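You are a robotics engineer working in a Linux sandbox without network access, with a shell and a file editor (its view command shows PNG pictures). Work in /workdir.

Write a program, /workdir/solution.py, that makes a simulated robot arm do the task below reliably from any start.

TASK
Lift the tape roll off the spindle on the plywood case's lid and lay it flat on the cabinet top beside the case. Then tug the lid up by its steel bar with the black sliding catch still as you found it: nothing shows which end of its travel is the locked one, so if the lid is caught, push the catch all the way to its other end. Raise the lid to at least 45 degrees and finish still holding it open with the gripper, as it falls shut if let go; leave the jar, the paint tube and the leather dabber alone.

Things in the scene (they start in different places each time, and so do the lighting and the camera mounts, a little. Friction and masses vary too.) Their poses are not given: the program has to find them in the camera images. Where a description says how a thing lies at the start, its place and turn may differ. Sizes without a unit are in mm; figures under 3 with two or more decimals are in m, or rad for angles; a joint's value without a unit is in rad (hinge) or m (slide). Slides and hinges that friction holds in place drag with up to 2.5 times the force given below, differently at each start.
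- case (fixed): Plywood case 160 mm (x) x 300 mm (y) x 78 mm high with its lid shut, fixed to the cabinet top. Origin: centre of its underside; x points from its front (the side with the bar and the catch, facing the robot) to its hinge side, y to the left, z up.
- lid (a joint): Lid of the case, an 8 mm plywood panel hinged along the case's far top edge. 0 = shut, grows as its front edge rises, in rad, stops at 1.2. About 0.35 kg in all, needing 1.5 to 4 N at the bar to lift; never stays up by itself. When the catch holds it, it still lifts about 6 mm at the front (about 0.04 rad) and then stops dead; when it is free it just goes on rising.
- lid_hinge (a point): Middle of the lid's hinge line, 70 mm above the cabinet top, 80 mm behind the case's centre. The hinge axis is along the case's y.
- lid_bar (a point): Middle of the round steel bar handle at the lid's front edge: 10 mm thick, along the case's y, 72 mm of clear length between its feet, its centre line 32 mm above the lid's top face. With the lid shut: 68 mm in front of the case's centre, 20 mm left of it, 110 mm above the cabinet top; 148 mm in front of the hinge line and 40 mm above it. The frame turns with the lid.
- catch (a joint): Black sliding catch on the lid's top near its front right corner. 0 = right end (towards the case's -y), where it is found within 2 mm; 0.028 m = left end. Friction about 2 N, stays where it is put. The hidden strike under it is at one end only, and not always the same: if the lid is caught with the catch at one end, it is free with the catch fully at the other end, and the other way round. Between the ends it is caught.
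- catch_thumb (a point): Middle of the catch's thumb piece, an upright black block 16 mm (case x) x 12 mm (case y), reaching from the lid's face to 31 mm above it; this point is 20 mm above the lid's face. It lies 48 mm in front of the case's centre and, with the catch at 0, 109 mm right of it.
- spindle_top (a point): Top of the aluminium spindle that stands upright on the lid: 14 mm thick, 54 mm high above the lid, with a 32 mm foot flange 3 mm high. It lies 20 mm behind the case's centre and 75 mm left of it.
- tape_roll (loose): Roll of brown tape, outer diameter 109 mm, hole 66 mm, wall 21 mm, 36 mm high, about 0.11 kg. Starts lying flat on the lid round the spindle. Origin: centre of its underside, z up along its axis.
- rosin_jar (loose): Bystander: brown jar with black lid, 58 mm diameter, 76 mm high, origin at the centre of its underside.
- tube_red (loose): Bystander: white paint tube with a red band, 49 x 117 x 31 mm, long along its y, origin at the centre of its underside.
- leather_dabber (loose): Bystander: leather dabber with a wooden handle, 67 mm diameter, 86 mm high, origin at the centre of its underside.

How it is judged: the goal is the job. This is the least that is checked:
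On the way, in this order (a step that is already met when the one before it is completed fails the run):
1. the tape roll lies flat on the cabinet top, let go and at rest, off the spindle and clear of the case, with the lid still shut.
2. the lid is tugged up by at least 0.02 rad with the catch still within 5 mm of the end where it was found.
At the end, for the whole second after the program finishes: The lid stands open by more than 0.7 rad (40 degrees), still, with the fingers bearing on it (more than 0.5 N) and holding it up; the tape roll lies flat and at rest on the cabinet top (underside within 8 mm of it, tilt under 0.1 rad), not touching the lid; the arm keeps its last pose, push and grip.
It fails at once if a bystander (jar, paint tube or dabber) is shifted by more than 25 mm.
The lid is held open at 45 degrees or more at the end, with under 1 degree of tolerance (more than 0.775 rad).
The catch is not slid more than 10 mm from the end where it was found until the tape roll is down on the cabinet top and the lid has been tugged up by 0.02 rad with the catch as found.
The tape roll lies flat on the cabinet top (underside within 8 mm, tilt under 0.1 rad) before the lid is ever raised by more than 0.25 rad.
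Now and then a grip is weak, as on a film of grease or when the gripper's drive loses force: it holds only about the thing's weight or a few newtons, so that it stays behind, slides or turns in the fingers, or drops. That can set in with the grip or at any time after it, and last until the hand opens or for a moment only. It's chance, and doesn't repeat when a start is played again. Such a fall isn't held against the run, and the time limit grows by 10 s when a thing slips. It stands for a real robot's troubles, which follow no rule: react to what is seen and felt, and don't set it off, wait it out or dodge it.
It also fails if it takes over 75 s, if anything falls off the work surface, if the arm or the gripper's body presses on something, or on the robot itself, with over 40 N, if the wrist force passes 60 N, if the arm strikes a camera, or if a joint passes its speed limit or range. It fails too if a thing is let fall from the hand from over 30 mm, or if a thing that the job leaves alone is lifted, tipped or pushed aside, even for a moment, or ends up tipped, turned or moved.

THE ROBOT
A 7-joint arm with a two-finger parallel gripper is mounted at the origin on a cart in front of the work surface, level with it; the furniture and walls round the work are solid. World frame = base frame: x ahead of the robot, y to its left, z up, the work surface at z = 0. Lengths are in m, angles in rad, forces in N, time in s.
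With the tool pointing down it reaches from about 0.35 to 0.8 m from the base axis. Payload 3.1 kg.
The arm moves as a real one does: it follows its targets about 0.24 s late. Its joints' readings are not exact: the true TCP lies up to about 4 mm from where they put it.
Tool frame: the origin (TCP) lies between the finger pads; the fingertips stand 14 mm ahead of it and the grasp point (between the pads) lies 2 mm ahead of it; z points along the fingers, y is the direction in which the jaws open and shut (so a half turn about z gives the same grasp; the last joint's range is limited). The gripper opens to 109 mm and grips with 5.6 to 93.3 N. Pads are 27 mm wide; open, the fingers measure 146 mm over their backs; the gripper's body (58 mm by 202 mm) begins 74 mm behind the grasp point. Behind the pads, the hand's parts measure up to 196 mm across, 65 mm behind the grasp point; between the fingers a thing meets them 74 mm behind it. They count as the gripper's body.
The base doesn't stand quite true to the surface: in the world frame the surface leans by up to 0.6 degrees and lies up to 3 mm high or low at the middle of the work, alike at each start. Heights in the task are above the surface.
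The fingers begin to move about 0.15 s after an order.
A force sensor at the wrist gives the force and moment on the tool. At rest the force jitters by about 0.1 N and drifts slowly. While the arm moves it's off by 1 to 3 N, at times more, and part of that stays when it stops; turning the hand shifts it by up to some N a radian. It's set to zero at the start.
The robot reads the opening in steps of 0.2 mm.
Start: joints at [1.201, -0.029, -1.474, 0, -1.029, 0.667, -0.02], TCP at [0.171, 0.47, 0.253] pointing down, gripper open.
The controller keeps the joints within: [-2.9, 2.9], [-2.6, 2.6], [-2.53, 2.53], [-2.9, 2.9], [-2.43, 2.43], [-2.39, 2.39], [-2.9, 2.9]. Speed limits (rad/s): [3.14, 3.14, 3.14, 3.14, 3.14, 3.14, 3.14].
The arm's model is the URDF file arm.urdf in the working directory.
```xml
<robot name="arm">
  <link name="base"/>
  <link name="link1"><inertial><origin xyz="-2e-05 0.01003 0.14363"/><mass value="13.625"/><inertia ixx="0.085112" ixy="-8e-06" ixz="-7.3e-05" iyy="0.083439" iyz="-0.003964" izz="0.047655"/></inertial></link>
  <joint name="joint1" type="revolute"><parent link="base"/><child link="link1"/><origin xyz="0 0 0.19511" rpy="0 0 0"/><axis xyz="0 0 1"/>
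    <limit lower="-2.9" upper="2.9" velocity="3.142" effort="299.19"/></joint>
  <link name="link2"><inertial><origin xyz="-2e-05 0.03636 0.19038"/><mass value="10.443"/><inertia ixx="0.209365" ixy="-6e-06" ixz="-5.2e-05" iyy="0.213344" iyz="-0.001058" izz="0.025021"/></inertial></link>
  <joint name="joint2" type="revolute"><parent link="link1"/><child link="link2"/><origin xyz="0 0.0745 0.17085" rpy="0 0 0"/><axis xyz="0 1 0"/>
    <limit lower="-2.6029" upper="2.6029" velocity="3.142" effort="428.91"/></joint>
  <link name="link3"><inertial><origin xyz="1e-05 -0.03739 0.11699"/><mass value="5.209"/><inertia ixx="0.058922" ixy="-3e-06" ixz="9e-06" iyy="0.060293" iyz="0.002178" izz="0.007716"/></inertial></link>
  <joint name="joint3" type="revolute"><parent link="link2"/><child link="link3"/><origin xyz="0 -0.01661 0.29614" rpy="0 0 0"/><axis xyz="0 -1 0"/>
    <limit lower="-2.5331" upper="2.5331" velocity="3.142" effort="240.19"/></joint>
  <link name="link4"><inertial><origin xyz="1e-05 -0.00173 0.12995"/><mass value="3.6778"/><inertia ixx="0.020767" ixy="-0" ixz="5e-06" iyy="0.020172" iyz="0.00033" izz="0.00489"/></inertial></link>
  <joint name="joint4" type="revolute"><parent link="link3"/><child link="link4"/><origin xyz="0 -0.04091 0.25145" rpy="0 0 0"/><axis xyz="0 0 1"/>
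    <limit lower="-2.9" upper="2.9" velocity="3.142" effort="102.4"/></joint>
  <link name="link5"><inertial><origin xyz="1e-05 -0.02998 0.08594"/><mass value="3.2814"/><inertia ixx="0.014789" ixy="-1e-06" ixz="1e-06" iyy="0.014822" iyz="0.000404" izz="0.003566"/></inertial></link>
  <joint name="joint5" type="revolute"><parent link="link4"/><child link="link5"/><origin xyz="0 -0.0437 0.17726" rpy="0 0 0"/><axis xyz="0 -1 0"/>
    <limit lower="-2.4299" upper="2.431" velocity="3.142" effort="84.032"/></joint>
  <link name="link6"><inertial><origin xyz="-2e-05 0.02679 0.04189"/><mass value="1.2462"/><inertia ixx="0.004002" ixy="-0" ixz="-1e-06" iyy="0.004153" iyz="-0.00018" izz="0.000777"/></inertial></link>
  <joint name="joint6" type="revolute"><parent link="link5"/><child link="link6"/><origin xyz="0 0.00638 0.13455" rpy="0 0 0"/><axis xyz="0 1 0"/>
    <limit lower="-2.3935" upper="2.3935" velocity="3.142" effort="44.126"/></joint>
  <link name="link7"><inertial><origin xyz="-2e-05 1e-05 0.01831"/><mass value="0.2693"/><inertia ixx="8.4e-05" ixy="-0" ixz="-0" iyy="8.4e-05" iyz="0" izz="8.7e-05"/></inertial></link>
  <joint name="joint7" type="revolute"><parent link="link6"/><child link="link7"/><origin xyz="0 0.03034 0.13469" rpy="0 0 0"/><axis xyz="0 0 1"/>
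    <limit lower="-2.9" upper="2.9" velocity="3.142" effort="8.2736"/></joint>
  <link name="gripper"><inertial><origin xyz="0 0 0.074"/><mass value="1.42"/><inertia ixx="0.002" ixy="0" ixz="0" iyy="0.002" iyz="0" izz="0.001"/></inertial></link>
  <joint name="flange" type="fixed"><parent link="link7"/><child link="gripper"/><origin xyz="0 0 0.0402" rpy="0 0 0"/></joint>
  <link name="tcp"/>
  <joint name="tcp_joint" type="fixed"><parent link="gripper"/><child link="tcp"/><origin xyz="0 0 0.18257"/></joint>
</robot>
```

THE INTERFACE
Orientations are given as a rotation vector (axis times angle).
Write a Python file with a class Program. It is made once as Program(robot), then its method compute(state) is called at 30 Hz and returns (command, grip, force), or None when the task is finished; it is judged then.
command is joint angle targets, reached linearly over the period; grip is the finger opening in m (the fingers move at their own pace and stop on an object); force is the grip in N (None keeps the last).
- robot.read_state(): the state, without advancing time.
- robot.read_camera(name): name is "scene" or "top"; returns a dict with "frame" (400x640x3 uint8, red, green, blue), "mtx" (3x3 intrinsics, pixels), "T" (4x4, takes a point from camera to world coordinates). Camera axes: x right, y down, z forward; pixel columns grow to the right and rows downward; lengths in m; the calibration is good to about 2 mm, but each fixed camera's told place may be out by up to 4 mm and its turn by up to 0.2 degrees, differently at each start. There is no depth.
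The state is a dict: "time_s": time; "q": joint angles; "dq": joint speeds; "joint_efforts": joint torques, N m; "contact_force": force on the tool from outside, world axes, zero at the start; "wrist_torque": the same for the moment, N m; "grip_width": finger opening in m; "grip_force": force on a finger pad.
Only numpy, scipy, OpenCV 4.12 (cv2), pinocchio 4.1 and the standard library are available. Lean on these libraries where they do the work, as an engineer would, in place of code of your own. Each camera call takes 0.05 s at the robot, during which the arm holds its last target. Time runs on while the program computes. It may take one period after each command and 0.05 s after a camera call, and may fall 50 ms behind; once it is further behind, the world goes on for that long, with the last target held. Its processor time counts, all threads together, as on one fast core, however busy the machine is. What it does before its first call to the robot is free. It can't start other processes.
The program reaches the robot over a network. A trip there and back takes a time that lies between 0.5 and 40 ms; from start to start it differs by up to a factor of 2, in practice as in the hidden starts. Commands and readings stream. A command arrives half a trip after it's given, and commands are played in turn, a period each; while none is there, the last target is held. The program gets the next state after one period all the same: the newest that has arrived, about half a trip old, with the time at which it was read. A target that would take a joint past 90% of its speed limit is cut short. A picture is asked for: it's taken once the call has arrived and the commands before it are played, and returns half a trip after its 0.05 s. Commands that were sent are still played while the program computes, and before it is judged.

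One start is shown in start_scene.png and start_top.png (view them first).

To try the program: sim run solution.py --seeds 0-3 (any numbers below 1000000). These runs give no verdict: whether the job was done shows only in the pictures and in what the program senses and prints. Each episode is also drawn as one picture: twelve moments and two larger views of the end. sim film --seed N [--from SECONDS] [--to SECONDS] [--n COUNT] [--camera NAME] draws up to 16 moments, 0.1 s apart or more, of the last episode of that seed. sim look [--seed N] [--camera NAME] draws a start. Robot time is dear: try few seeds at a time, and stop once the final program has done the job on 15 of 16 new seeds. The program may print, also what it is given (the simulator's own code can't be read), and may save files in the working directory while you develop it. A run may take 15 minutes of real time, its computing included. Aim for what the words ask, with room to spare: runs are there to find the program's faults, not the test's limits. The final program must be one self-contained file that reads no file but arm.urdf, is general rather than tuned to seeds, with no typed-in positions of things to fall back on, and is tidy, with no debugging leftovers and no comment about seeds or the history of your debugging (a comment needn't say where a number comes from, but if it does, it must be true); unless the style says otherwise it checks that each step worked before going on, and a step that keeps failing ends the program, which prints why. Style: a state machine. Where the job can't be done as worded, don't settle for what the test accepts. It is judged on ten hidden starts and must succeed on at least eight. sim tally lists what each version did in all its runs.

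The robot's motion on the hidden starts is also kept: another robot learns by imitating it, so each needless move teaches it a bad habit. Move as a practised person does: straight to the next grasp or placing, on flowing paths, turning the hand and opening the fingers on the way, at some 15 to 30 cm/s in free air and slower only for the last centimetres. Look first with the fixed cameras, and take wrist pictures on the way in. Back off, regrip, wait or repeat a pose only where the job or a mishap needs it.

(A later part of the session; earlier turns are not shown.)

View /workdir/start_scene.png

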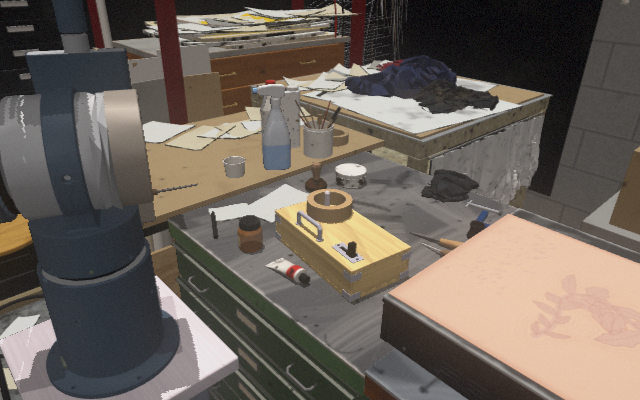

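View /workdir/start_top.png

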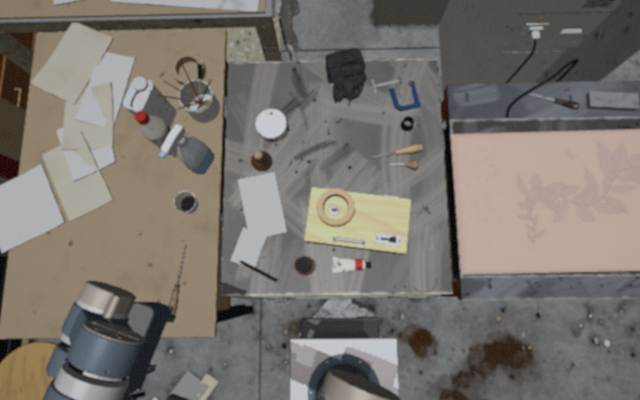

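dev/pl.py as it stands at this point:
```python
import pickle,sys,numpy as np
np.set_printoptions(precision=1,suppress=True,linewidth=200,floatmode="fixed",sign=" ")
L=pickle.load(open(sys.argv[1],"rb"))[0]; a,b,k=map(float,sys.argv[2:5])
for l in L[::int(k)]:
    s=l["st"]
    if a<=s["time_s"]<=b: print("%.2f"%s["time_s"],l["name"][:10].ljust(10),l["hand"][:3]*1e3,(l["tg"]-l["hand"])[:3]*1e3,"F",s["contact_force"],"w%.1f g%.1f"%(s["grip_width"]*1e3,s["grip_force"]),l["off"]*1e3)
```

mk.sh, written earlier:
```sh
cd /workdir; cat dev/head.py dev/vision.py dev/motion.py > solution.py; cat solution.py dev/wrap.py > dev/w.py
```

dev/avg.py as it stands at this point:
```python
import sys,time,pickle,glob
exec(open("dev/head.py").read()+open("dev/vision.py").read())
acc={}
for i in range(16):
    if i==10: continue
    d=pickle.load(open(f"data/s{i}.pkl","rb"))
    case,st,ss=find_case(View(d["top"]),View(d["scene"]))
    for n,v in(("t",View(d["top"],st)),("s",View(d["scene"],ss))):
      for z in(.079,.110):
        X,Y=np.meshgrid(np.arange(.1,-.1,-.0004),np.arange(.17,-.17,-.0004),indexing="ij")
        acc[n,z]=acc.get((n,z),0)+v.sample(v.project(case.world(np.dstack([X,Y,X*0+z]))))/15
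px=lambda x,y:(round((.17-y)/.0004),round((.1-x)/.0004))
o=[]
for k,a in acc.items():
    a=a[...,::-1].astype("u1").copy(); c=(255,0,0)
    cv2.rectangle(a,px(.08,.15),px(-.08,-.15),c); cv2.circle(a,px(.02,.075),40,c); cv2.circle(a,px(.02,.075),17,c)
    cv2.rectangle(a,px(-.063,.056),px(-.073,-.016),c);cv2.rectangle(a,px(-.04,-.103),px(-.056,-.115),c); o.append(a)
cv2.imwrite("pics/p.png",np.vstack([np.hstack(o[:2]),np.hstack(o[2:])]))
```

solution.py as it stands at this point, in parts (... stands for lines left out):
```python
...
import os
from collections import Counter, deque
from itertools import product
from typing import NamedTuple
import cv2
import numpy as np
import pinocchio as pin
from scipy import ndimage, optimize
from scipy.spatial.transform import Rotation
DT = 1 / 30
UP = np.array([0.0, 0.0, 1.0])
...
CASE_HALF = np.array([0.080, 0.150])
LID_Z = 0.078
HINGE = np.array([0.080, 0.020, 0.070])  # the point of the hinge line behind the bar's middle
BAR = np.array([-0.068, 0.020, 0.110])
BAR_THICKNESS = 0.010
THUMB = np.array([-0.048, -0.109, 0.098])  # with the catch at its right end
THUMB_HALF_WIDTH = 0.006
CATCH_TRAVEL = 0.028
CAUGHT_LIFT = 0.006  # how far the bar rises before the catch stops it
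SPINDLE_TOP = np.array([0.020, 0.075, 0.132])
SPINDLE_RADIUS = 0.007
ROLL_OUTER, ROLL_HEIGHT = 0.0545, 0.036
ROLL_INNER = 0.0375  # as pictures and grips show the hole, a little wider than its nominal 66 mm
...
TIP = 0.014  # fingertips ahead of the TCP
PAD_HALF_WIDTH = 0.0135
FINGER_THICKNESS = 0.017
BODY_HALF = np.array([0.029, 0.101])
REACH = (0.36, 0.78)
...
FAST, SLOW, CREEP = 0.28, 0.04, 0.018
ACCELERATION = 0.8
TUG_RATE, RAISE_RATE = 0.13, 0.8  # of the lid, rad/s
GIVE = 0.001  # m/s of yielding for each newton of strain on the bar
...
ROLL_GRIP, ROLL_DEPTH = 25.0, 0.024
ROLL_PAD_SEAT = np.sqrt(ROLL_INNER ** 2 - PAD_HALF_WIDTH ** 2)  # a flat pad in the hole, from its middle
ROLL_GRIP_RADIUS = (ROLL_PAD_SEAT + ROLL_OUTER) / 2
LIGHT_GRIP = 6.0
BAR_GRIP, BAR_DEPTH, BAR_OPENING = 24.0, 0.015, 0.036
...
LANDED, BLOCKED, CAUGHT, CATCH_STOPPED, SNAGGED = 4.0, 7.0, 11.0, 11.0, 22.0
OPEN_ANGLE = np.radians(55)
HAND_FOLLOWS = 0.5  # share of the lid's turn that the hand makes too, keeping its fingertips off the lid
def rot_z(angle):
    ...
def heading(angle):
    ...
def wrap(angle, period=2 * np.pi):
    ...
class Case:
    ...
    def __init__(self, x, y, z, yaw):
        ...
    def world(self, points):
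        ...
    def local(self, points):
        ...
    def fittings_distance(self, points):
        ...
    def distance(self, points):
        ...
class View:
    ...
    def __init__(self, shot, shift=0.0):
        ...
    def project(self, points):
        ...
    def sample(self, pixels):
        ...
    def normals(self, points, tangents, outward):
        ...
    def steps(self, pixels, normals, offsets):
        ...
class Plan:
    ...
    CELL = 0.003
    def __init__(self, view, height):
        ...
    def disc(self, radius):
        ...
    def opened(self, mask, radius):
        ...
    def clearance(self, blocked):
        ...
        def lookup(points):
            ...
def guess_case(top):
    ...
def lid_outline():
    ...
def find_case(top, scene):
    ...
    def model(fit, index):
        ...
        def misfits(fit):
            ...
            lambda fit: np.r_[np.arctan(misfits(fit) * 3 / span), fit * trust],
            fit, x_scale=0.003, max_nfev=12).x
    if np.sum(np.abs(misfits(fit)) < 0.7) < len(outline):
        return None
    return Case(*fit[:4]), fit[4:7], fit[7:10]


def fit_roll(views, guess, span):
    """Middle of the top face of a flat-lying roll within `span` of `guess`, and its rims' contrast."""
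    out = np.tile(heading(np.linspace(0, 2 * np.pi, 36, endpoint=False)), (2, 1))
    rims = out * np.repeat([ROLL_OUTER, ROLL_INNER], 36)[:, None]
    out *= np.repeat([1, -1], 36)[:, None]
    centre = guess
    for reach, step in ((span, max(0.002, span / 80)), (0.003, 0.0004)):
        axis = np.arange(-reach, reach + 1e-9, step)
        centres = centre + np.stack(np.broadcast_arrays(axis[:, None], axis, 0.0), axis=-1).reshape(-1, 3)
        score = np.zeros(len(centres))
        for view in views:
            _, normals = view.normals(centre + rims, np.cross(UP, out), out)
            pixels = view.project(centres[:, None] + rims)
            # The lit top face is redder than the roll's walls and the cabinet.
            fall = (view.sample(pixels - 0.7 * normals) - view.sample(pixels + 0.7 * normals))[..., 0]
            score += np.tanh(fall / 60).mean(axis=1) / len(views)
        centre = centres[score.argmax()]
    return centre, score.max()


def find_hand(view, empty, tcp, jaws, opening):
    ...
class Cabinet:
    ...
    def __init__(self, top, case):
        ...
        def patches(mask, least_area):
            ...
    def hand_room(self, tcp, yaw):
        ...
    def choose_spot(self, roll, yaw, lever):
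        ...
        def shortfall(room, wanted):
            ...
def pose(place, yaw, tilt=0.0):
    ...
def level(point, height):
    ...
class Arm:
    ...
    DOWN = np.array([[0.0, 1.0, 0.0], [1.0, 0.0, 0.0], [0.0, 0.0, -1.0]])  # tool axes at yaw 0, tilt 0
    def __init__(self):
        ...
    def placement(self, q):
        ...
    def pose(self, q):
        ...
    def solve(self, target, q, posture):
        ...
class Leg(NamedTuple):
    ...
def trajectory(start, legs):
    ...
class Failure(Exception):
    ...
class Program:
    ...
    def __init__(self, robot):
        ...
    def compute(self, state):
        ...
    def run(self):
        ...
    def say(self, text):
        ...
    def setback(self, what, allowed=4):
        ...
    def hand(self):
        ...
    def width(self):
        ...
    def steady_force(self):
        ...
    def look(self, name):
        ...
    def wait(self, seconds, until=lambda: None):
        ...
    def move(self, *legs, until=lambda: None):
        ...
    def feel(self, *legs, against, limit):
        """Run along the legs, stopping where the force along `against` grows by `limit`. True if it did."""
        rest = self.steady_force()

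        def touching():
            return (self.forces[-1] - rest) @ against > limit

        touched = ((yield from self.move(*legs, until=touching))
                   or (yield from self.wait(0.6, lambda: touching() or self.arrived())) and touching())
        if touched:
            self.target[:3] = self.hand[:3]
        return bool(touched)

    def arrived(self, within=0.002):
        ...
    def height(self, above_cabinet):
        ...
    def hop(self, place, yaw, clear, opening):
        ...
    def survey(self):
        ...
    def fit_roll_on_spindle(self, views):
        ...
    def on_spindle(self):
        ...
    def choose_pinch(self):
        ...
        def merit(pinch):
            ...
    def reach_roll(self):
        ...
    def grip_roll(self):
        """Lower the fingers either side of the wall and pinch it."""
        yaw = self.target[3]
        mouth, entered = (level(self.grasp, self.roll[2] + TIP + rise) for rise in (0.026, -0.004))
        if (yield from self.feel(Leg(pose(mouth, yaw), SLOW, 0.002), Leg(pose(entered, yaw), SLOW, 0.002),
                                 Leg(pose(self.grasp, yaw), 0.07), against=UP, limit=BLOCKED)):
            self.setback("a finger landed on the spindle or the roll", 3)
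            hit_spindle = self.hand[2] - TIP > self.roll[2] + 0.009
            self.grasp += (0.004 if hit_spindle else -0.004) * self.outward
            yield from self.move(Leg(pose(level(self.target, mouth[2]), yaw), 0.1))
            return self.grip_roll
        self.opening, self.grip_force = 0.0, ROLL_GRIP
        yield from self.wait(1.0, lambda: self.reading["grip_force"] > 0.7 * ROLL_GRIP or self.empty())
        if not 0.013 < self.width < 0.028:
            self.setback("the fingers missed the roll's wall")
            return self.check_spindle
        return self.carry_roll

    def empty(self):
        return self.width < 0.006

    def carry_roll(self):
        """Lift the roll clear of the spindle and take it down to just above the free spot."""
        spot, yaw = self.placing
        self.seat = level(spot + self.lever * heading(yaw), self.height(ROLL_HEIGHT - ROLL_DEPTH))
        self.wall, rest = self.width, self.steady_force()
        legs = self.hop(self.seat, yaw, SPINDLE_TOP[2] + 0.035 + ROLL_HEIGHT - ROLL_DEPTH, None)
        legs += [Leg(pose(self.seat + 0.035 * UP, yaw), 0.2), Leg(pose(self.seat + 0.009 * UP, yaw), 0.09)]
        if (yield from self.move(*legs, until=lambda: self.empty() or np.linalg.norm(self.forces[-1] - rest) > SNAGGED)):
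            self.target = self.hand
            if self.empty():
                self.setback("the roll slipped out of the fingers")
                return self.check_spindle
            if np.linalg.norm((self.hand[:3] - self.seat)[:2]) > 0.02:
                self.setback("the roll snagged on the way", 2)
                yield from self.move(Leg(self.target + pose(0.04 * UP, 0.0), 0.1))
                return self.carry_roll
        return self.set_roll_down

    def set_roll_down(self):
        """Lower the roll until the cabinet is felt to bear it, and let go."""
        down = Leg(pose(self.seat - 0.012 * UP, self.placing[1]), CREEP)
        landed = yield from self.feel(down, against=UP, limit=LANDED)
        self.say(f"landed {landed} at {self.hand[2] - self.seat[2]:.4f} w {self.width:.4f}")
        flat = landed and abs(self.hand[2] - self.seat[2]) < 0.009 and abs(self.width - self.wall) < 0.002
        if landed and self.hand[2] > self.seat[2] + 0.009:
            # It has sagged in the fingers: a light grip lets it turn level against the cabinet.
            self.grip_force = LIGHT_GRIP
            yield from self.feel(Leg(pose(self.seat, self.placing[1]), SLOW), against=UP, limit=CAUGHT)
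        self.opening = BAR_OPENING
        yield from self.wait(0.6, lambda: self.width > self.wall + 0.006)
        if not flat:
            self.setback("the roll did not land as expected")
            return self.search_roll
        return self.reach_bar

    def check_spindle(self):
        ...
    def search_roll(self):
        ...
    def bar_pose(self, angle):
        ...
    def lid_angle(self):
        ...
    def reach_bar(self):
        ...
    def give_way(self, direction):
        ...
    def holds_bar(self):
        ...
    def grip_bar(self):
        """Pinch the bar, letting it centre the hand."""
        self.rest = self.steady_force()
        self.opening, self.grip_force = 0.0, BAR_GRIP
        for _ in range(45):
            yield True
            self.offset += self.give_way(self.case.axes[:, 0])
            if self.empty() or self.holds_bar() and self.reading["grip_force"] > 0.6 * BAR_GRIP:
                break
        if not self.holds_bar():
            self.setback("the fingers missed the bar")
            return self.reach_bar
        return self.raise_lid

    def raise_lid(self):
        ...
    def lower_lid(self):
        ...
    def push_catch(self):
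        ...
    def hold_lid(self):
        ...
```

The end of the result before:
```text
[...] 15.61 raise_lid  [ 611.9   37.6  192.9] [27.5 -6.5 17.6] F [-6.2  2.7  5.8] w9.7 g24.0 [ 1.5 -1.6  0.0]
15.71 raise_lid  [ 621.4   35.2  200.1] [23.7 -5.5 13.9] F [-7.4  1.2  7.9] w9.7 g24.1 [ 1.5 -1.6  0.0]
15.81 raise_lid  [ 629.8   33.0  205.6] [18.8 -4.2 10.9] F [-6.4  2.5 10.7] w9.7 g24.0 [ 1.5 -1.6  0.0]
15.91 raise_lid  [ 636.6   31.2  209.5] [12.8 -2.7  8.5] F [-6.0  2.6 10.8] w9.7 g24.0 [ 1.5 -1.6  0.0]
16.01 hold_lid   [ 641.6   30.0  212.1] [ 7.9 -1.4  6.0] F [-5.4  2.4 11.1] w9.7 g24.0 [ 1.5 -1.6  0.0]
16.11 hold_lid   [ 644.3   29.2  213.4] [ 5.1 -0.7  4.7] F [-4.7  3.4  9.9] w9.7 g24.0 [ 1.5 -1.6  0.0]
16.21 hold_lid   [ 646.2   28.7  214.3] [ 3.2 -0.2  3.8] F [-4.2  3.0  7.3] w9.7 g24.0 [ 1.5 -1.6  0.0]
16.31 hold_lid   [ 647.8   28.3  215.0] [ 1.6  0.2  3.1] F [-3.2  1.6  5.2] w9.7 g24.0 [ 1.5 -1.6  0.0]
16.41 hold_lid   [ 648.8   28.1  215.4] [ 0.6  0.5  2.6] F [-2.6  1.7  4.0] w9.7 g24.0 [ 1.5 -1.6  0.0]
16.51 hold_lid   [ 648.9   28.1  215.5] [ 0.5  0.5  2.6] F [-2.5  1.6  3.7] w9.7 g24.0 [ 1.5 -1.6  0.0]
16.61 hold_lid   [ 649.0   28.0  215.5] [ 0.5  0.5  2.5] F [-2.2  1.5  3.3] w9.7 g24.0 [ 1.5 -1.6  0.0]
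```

```bash
cd /workdir; python - <<'E'
s=open("dev/vision.py").read()
s=s.replace('''def fit_roll(views, guess, span):
    """Middle of the top face of a flat-lying roll within `span` of `guess`, and its rims' contrast."""
''','''def fit_roll(views, guess, span):
    """Middle of the top face of a flat-lying roll within `span` of `guess`, and its rims' contrast."""
    # On the lid the lit top face stands out from the roll's own walls; on the cabinet, from grey or white.
    tone = np.array([1, 0, 0]) / 60 if guess[2] > LID_Z else np.array([1, 0, -1]) / 30
''').replace('''            # The lit top face is redder than the roll's walls and the cabinet.
''','').replace("0.7 * normals))[..., 0]","0.7 * normals)) @ tone").replace("np.tanh(fall / 60)","np.tanh(fall)")
open("dev/vision.py","w").write(s)
m=open("dev/motion.py").read()
m=m.replace("if not 0.013 < self.width < 0.028:","if not self.holds_roll():").replace('''    def empty(self):''','''    def holds_roll(self):
        return 0.014 < self.width < 0.026

    def empty(self):''').replace("self.wall, rest = self.width, self.steady_force()","rest = self.steady_force()").replace("abs(self.width - self.wall) < 0.002","self.holds_roll()").replace("self.width > self.wall + 0.006","self.width > 0.025")
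open("dev/motion.py","w").write(m)
E
sh dev/mk.sh; cat > dev/ts.py <<'E'
import sys,pickle,time
exec(open("solution.py").read())
L,S,org,yaw,sh=pickle.load(open(sys.argv[1],"rb")); top=View(S[-2][1],sh["top"]); t=time.time()
print(fit_roll([top],np.array([.6,0,.036]),.34),time.time()-t); print(fit_roll([View(S[0][1],sh["top"])],np.array([.6,0,.036]),.34))
E
python dev/ts.py data/log_579.pkl;  sim run dev/w.py --seeds 5-8
```

```text
(array([0.5399, 0.2204, 0.036 ]), np.float64(0.6746509187930787)) 14.914373397827148
(array([ 0.52515, -0.13275,  0.036  ]), np.float64(0.17968846423566476))
seed 5: ran (28.06 s, 0.17 s of it while the program computed)
  peaks (forces smoothed over 0.04 s; joint_speed as a share of its limit): {'wrist_N': 21.98, 'joint_speed': 0.35}
  printed:
      0.0 s  survey
      0.0 s  reach_roll
      4.2 s  hand off by 0.0015000000000000117 play 0.0131 side 1
      4.2 s  grip_roll
      6.0 s  carry_roll
      6.6 s  the roll slipped out of the fingers
      6.6 s  check_spindle
      7.5 s  contrast 0.53
      7.5 s  reach_roll
      8.4 s  hand off by 1.0408340855860843e-17 play 0.0126 side 1
      8.4 s  grip_roll
     10.2 s  carry_roll
     12.7 s  set_roll_down
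     13.4 s  landed True at 0.0016 w 0.0179
     13.7 s  reach_bar
     16.9 s  grip_bar
     17.3 s  raise_lid
     18.0 s  caught at 0.043
     18.0 s  lower_lid
     18.0 s  the lid is caught
     18.4 s  push_catch
     21.4 s  stopped True at -0.0004
     21.4 s  reach_bar
     23.5 s  grip_bar
     23.8 s  raise_lid
     26.0 s  hold_lid
     26.7 s  done: the lid is held open at 54 degrees
    /workdir/data/log_566.pkl
seed 6: ran (24.22 s, 0.12 s of it while the program computed)
  peaks (forces smoothed over 0.04 s; joint_speed as a share of its limit): {'wrist_N': 25.05, 'joint_speed': 0.39}
  printed:
      0.0 s  survey
      0.0 s  reach_roll
      4.3 s  hand off by 0.0015000000000000117 play 0.0126 side 1
      4.3 s  grip_roll
      6.1 s  carry_roll
      8.9 s  set_roll_down
      9.8 s  landed True at -0.0022 w 0.0187
     10.1 s  reach_bar
     13.1 s  grip_bar
     13.5 s  raise_lid
     14.1 s  caught at 0.034
     14.1 s  lower_lid
     14.1 s  the lid is caught
     14.6 s  push_catch
     17.5 s  stopped True at -0.0011
     17.5 s  reach_bar
     19.6 s  grip_bar
     20.0 s  raise_lid
     22.2 s  hold_lid
     22.9 s  done: the lid is held open at 54 degrees
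    /workdir/data/log_605.pkl
seed 7: ran (17.32 s, 0.19 s of it while the program computed)
  peaks (forces smoothed over 0.04 s; joint_speed as a share of its limit): {'wrist_N': 13.48, 'joint_speed': 0.32}
  printed:
      0.0 s  survey
      0.0 s  reach_roll
      4.3 s  hand off by 0.003000000000000013 play 0.0116 side 1
      4.3 s  grip_roll
      6.2 s  carry_roll
      8.6 s  set_roll_down
      9.2 s  landed True at 0.0020 w 0.0189
      9.5 s  reach_bar
     12.7 s  grip_bar
     13.1 s  raise_lid
     15.3 s  hold_lid
     16.0 s  done: the lid is held open at 55 degrees
    /workdir/data/log_490.pkl
seed 8: ran (23.47 s, 0.17 s of it while the program computed)
  peaks (forces smoothed over 0.04 s; joint_speed as a share of its limit): {'wrist_N': 25.53, 'joint_speed': 0.34}
  printed:
      0.0 s  survey
      0.0 s  reach_roll
      4.0 s  hand off by 0.0032500000000000133 play 0.0138 side -1
      4.0 s  grip_roll
      5.8 s  carry_roll
      8.2 s  set_roll_down
      8.9 s  landed True at 0.0019 w 0.0189
      9.2 s  reach_bar
     12.4 s  grip_bar
     12.7 s  raise_lid
     13.4 s  caught at 0.044
     13.4 s  lower_lid
     13.4 s  the lid is caught
     13.9 s  push_catch
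     16.8 s  stopped True at -0.0007
     16.8 s  reach_bar
     18.9 s  grip_bar
     19.3 s  raise_lid
     21.4 s  hold_lid
     22.1 s  done: the lid is held open at 54 degrees
    /workdir/data/log_490.pkl
seed 5 drawn, picture: /workdir/pics/film_27_5.png
seed 6 drawn, picture: /workdir/pics/film_27_6.png
seed 7 drawn, picture: /workdir/pics/film_27_7.png
seed 8 drawn, picture: /workdir/pics/film_27_8.png
4 run
```

View /workdir/pics/film_27_5.png

```bash
cd /workdir; python dev/pl.py data/log_566.pkl 5.9 6.7 2; python dev/pl.py data/log_605.pkl 13.4 20.2 3
```

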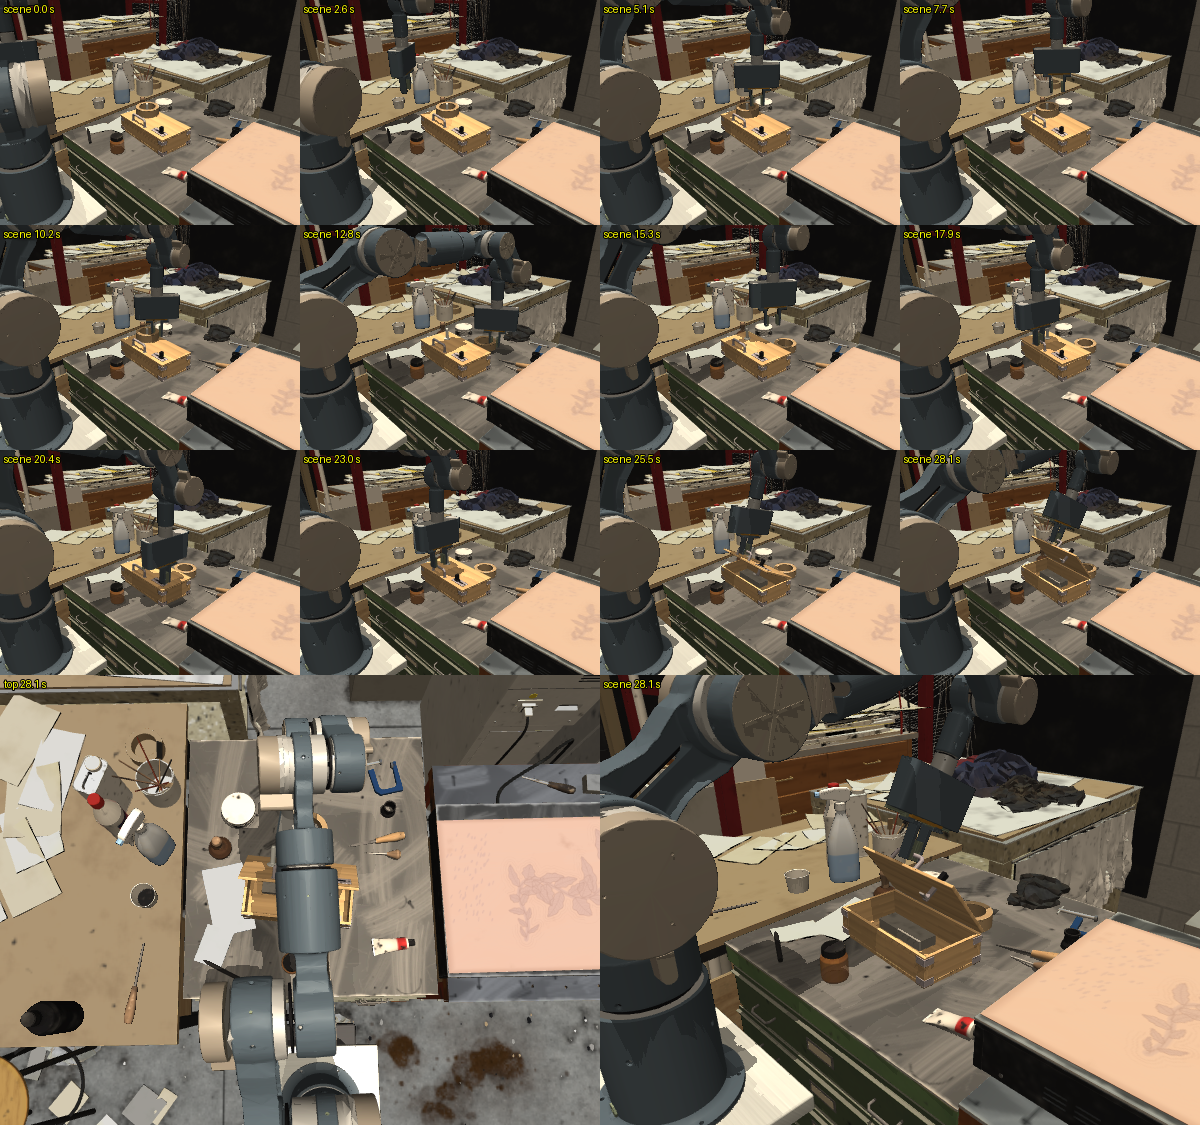

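```text
5.92 grip_roll  [ 634.2   94.5  103.9] [-0.7 -0.1 -0.7] F [ 0.5 -3.0 -0.2] w32.9 g0.0 [-1.1  1.0  0.0]
5.99 grip_roll  [ 633.9   94.4  103.6] [-0.4 -0.0 -0.3] F [ 0.4 -2.9  0.0] w24.2 g0.0 [-1.1  1.0  0.0]
6.06 carry_roll [ 633.5   94.3  103.4] [ 0.0  0.0  1.6] F [ 0.8 -2.1  0.2] w18.9 g27.3 [-1.1  1.0  0.0]
6.12 carry_roll [ 633.5   94.3  103.4] [-0.0  0.1  6.9] F [ 0.5 -3.2  1.6] w18.9 g27.4 [-1.1  1.0  0.0]
6.19 carry_roll [ 633.5   94.3  103.4] [-0.0  0.1 15.8] F [ 0.8 -2.9  0.3] w18.9 g27.4 [-1.1  1.0  0.0]
6.26 carry_roll [ 632.9   94.3  103.6] [  0.6   0.1  28.1] F [ 0.0 -2.8 -1.1] w18.2 g9.3 [-1.1  1.0  0.0]
6.33 carry_roll [ 632.7   94.3  104.9] [  0.8   0.1  42.8] F [ 0.4 -2.6 -2.3] w18.2 g8.2 [-1.1  1.0  0.0]
6.39 carry_roll [ 631.5   94.1  109.1] [  2.0   0.3  54.3] F [-0.2 -2.6 -3.5] w18.2 g8.1 [-1.1  1.0  0.0]
6.46 carry_roll [ 631.5   94.1  117.7] [  2.0   0.3  57.9] F [ 0.6 -3.1 -3.4] w18.2 g8.1 [-1.1  1.0  0.0]
6.53 carry_roll [ 632.6   94.3  130.3] [ 2.3 -1.1 53.8] F [ 0.9 -3.8 -3.3] w17.4 g7.5 [-1.1  1.0  0.0]
6.59 check_spin [ 634.7   94.5  145.2] [ 0.0  0.0  0.8] F [ 0.3 -2.1 -0.3] w4.5 g0.0 [-1.1  1.0  0.0]
6.66 check_spin [ 636.2   94.7  159.6] [ -1.5  -0.2 -10.4] F [ 2.8 -2.5  2.0] w1.0 g0.0 [-1.1  1.0  0.0]
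13.47 raise_lid  [ 535.0   52.0  108.4] [ 3.4 -0.2  1.2] F [-19.1  -2.5  11.0] w9.5 g21.5 [-1.7  1.1  0.0]
13.57 raise_lid  [ 535.1   52.0  108.4] [ 3.2 -0.2  3.1] F [-7.5 -2.5  4.1] w9.7 g24.0 [-1.7  1.1  0.0]
13.68 raise_lid  [ 535.1   52.0  108.5] [ 3.4 -0.2  5.1] F [-6.2 -2.7  1.2] w9.7 g24.0 [-1.7  1.1  0.0]
13.78 raise_lid  [ 535.2   52.0  108.7] [ 3.8 -0.2  6.9] F [-6.0 -2.7 -1.6] w9.7 g24.0 [-1.7  1.1  0.0]
13.88 raise_lid  [ 535.7   52.0  110.5] [ 3.7 -0.2  7.0] F [-6.1 -3.6 -1.5] w9.7 g24.0 [-1.7  1.1  0.0]
13.97 raise_lid  [ 536.2   52.0  112.5] [ 3.6 -0.2  6.9] F [-6.2 -3.6 -2.8] w9.7 g24.0 [-1.7  1.1  0.0]
14.07 raise_lid  [ 536.8   52.0  114.4] [ 3.6 -0.2  7.0] F [-6.4 -4.2 -2.3] w9.7 g24.0 [-1.7  1.1  0.0]
14.18 the lid is [ 536.9   52.0  115.0] [ 0.0 -0.0 -3.8] F [ -4.9  -3.4 -12.5] w9.7 g24.0 [-1.7  1.1  0.0]
14.28 the lid is [ 536.9   52.0  115.1] [-0.0 -0.0 -6.1] F [ -4.9  -2.8 -15.2] w9.7 g24.0 [-1.7  1.1  0.0]
14.38 the lid is [ 536.9   52.0  114.8] [ 0.1 -0.0 -5.8] F [-7.5 -3.2 -2.7] w9.7 g24.0 [-1.7  1.1  0.0]
14.47 the lid is [ 536.5   52.0  113.4] [ 0.5 -0.0 -4.4] F [-8.3 -3.0 -0.1] w9.7 g24.0 [-1.7  1.1  0.0]
14.57 push_catch [ 539.3   52.0  111.8] [-2.4 -0.1 -2.3] F [-1.3 -3.7 -1.5] w17.9 g0.4 [-1.7  1.1  0.0]
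14.68 push_catch [ 541.6   52.2  112.6] [-4.7 -0.3  3.5] F [-0.3 -4.0  0.8] w26.6 g0.0 [-1.7  1.1  0.0]
14.78 push_catch [ 539.7   52.0  111.2] [-2.8 -0.0 19.6] F [-1.3 -4.3 -0.7] w27.9 g0.0 [-1.7  1.1  0.0]
14.88 push_catch [ 537.9   51.9  112.0] [-0.9 -1.6 33.3] F [-0.6 -3.9 -1.3] w27.9 g0.0 [-1.7  1.1  0.0]
14.97 push_catch [ 535.5   51.8  118.9] [ 2.3 -8.8 33.5] F [-2.9 -3.9 -1.5] w27.9 g0.0 [-1.7  1.1  0.0]
15.07 push_catch [ 538.1   51.7  132.7] [  1.1 -23.4  21.2] F [-0.6 -3.6  0.7] w27.9 g0.0 [-1.7  1.1  0.0]
15.18 push_catch [ 540.0   48.4  144.4] [  1.4 -42.9   9.6] F [-0.8 -2.7  0.7] w24.7 g0.0 [-1.7  1.1  0.0]
15.28 push_catch [ 539.9   39.7  149.9] [  4.0 -62.0   4.0] F [-1.3 -2.8  0.0] w7.7 g0.0 [-1.7  1.1  0.0]
15.38 push_catch [ 540.2   23.9  151.6] [  6.4 -74.1   2.4] F [-0.9 -1.5 -0.7] w1.0 g0.0 [-1.7  1.1  0.0]
15.47 push_catch [ 541.8    2.0  152.5] [  7.2 -77.6   1.4] F [-2.6 -3.3 -1.3] w0.5 g0.0 [-1.7  1.1  0.0]
15.57 push_catch [543.8 -23.1 154.2] [  6.9 -70.3  -1.1] F [-2.2 -3.3 -0.7] w0.5 g0.0 [-1.7  1.1  0.0]
15.68 push_catch [546.1 -49.0 154.4] [  5.5 -54.3  -7.6] F [-0.1 -4.1 -0.2] w0.5 g0.0 [-1.7  1.1  0.0]
15.78 push_catch [547.9 -71.8 154.0] [  4.0 -35.4 -18.3] F [-0.5 -6.4  0.5] w0.5 g0.0 [-1.7  1.1  0.0]
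15.88 push_catch [549.5 -88.8 151.4] [  2.5 -18.6 -27.6] F [-1.1 -5.6 -0.3] w0.5 g0.0 [-1.7  1.1  0.0]
15.97 push_catch [551.4 -98.9 144.7] [  0.7  -8.5 -32.8] F [-1.1 -4.2  0.6] w0.5 g0.0 [-1.7  1.1  0.0]
16.07 push_catch [ 552.2 -103.4  134.9] [ -0.1  -1.6 -29.1] F [-1.8 -3.7  1.4] w0.5 g0.0 [-1.7  1.1  0.0]
16.18 push_catch [ 551.4 -104.9  123.2] [  0.9   4.7 -18.2] F [-1.6 -4.8 -0.2] w0.5 g0.0 [-1.7  1.1  0.0]
16.27 push_catch [ 550.7 -104.8  113.4] [ 1.8  7.4 -8.5] F [-0.8 -4.5 -1.6] w0.5 g0.0 [-1.7  1.1  0.0]
16.38 push_catch [ 550.9 -103.5  108.6] [ 1.7  9.1 -3.6] F [-1.4 -4.5 -0.8] w0.5 g0.0 [-1.7  1.1  0.0]
16.48 push_catch [ 552.3 -100.4  107.3] [ 0.4 10.0 -2.3] F [-0.6 -3.9 -0.1] w0.5 g0.0 [-1.7  1.1  0.0]
16.57 push_catch [552.9 -98.1 106.6] [-0.0 11.7 -1.6] F [-1.8 -8.7  3.0] w0.5 g2.2 [-1.7  1.1  0.0]
16.68 push_catch [553.2 -95.2 106.3] [-0.1 12.9 -1.3] F [-2.1 -7.9  4.2] w0.5 g2.2 [-1.7  1.1  0.0]
16.77 push_catch [553.6 -91.5 105.3] [-0.3 13.1 -0.3] F [-1.9 -8.9  3.8] w0.5 g2.2 [-1.7  1.1  0.0]
16.88 push_catch [553.8 -87.3 105.2] [-0.4 12.4 -0.2] F [-1.5 -7.5  4.2] w0.5 g2.2 [-1.7  1.1  0.0]
16.98 push_catch [554.0 -83.0 105.2] [-0.5  9.9 -0.2] F [-1.6 -8.7  3.7] w0.5 g2.2 [-1.7  1.1  0.0]
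17.07 push_catch [554.1 -79.0 105.2] [-0.6  7.7 -0.2] F [-1.2 -8.2  3.9] w0.5 g2.2 [-1.7  1.1  0.0]
17.18 push_catch [554.2 -76.0 105.2] [-0.6  6.5 -0.2] F [-0.5 -8.1  3.2] w0.5 g2.2 [-1.7  1.1  0.0]
17.27 push_catch [554.3 -73.7 105.2] [-0.6  6.1 -0.2] F [-0.2 -7.9  3.2] w0.5 g2.2 [-1.7  1.1  0.0]
17.38 push_catch [554.4 -71.7 105.2] [-0.6  5.9 -0.2] F [ 0.2 -7.7  3.1] w0.5 g2.2 [-1.7  1.1  0.0]
17.48 push_catch [554.4 -70.6 105.2] [-0.6  6.6 -0.3] F [  0.3 -13.0   2.2] w0.5 g4.5 [-1.7  1.1  0.0]
17.57 reach_bar  [554.4 -70.5 105.3] [-0.1 -3.0  1.8] F [ -0.1 -18.5   2.7] w0.5 g7.3 [-1.7  1.1  0.0]
17.68 reach_bar  [554.4 -70.4 105.3] [-0.1 -3.2 11.0] F [ -0.8 -21.8   2.0] w0.5 g9.2 [-1.7  1.1  0.0]
17.77 reach_bar  [554.4 -70.6 105.3] [-0.1 -2.9 27.9] F [  1.1 -13.4  -1.4] w0.5 g4.7 [-1.7  1.1  0.0]
17.88 reach_bar  [553.8 -70.7 107.6] [ 0.2 -0.5 39.0] F [ 3.4 -8.6 -4.5] w0.5 g2.3 [-1.7  1.1  0.0]
17.98 reach_bar  [550.6 -70.5 116.8] [  2.4   7.4  36.1] F [-1.9 -6.9 -3.3] w0.5 g1.3 [-1.7  1.1  0.0]
18.07 reach_bar  [552.6 -70.1 131.4] [-1.5 22.8 22.5] F [-0.9 -4.5  0.8] w0.5 g0.0 [-1.7  1.1  0.0]
18.18 reach_bar  [555.3 -67.9 144.2] [-7.2 44.5  9.7] F [-0.3 -6.8  1.3] w3.7 g0.0 [-1.7  1.1  0.0]
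18.27 reach_bar  [553.3 -58.3 149.7] [-8.7 62.5  4.2] F [-1.2 -5.5  0.0] w20.7 g0.0 [-1.7  1.1  0.0]
18.38 reach_bar  [551.2 -41.5 152.2] [-9.3 69.0  1.7] F [-1.2 -4.9 -0.4] w33.9 g0.0 [-1.7  1.1  0.0]
18.48 reach_bar  [547.6 -19.0 153.2] [-7.7 61.8  0.4] F [-0.9 -3.1  0.2] w35.9 g0.0 [-1.7  1.1  0.0]
18.57 reach_bar  [ 544.9    4.7  154.0] [-5.9 45.5 -5.5] F [-0.5 -3.0 -0.6] w35.9 g0.0 [-1.7  1.1  0.0]
18.68 reach_bar  [ 542.4   24.9  154.2] [ -3.6  26.9 -15.6] F [-0.7 -3.9  0.6] w36.1 g0.0 [-1.7  1.1  0.0]
18.77 reach_bar  [ 540.7   39.1  152.4] [ -1.9  12.7 -17.4] F [-0.6 -2.4  1.9] w36.1 g0.0 [-1.7  1.1  0.0]
18.88 reach_bar  [ 539.4   46.3  146.8] [ -0.6   5.5 -15.5] F [-2.0 -3.3 -0.6] w36.1 g0.0 [-1.7  1.1  0.0]
18.98 reach_bar  [ 538.4   48.8  140.3] [  0.4   3.1 -15.1] F [-1.5 -3.8 -0.0] w36.1 g0.0 [-1.7  1.1  0.0]
19.07 reach_bar  [ 538.5   49.8  135.7] [  0.3   2.0 -16.4] F [-1.8 -3.6  0.4] w36.1 g0.0 [-1.7  1.1  0.0]
19.18 reach_bar  [ 539.2   50.5  131.0] [ -0.4   1.4 -17.8] F [-1.6 -3.2  0.2] w36.1 g0.0 [-1.7  1.1  0.0]
19.27 reach_bar  [ 538.9   51.0  125.2] [ -0.1   0.9 -16.1] F [-1.2 -4.0 -0.5] w36.1 g0.0 [-1.7  1.1  0.0]
19.38 reach_bar  [ 538.7   51.3  119.2] [  0.0   0.6 -10.2] F [-1.0 -4.0 -0.3] w36.1 g0.0 [-1.7  1.1  0.0]
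19.48 reach_bar  [ 538.3   51.5  113.8] [ 0.4  0.3 -4.9] F [-1.2 -4.1 -0.5] w36.1 g0.0 [-1.7  1.1  0.0]
19.57 reach_bar  [ 538.1   51.6  110.9] [ 0.6  0.2 -1.9] F [-1.3 -3.9 -0.1] w36.1 g0.0 [-1.7  1.1  0.0]
19.68 grip_bar   [ 538.9   51.8  110.2] [-0.1  0.1 -1.2] F [-0.9 -3.8  0.1] w36.1 g0.0 [-1.7  1.1  0.0]
19.77 grip_bar   [ 539.1   51.9  109.9] [-0.3  0.0 -0.9] F [-1.0 -4.0 -0.0] w36.1 g0.0 [-1.7  1.1  0.0]
19.88 grip_bar   [ 539.1   51.9  109.5] [-0.3 -0.0 -0.5] F [-0.9 -3.9 -0.0] w27.9 g0.0 [-1.7  1.1  0.0]
19.98 raise_lid  [ 535.7   51.9  109.0] [ 2.7 -0.1  0.5] F [-19.1  -2.1  11.7] w9.5 g21.3 [-2.4  1.1  0.0]
20.07 raise_lid  [ 535.8   51.9  109.0] [ 2.4 -0.1  2.6] F [-9.0 -2.1  8.8] w9.7 g24.0 [-2.4  1.1  0.0]
20.18 raise_lid  [ 535.8   51.9  109.1] [ 2.2 -0.0  4.7] F [-8.0 -2.0  8.6] w9.7 g24.0 [-2.4  1.1  0.0]
```

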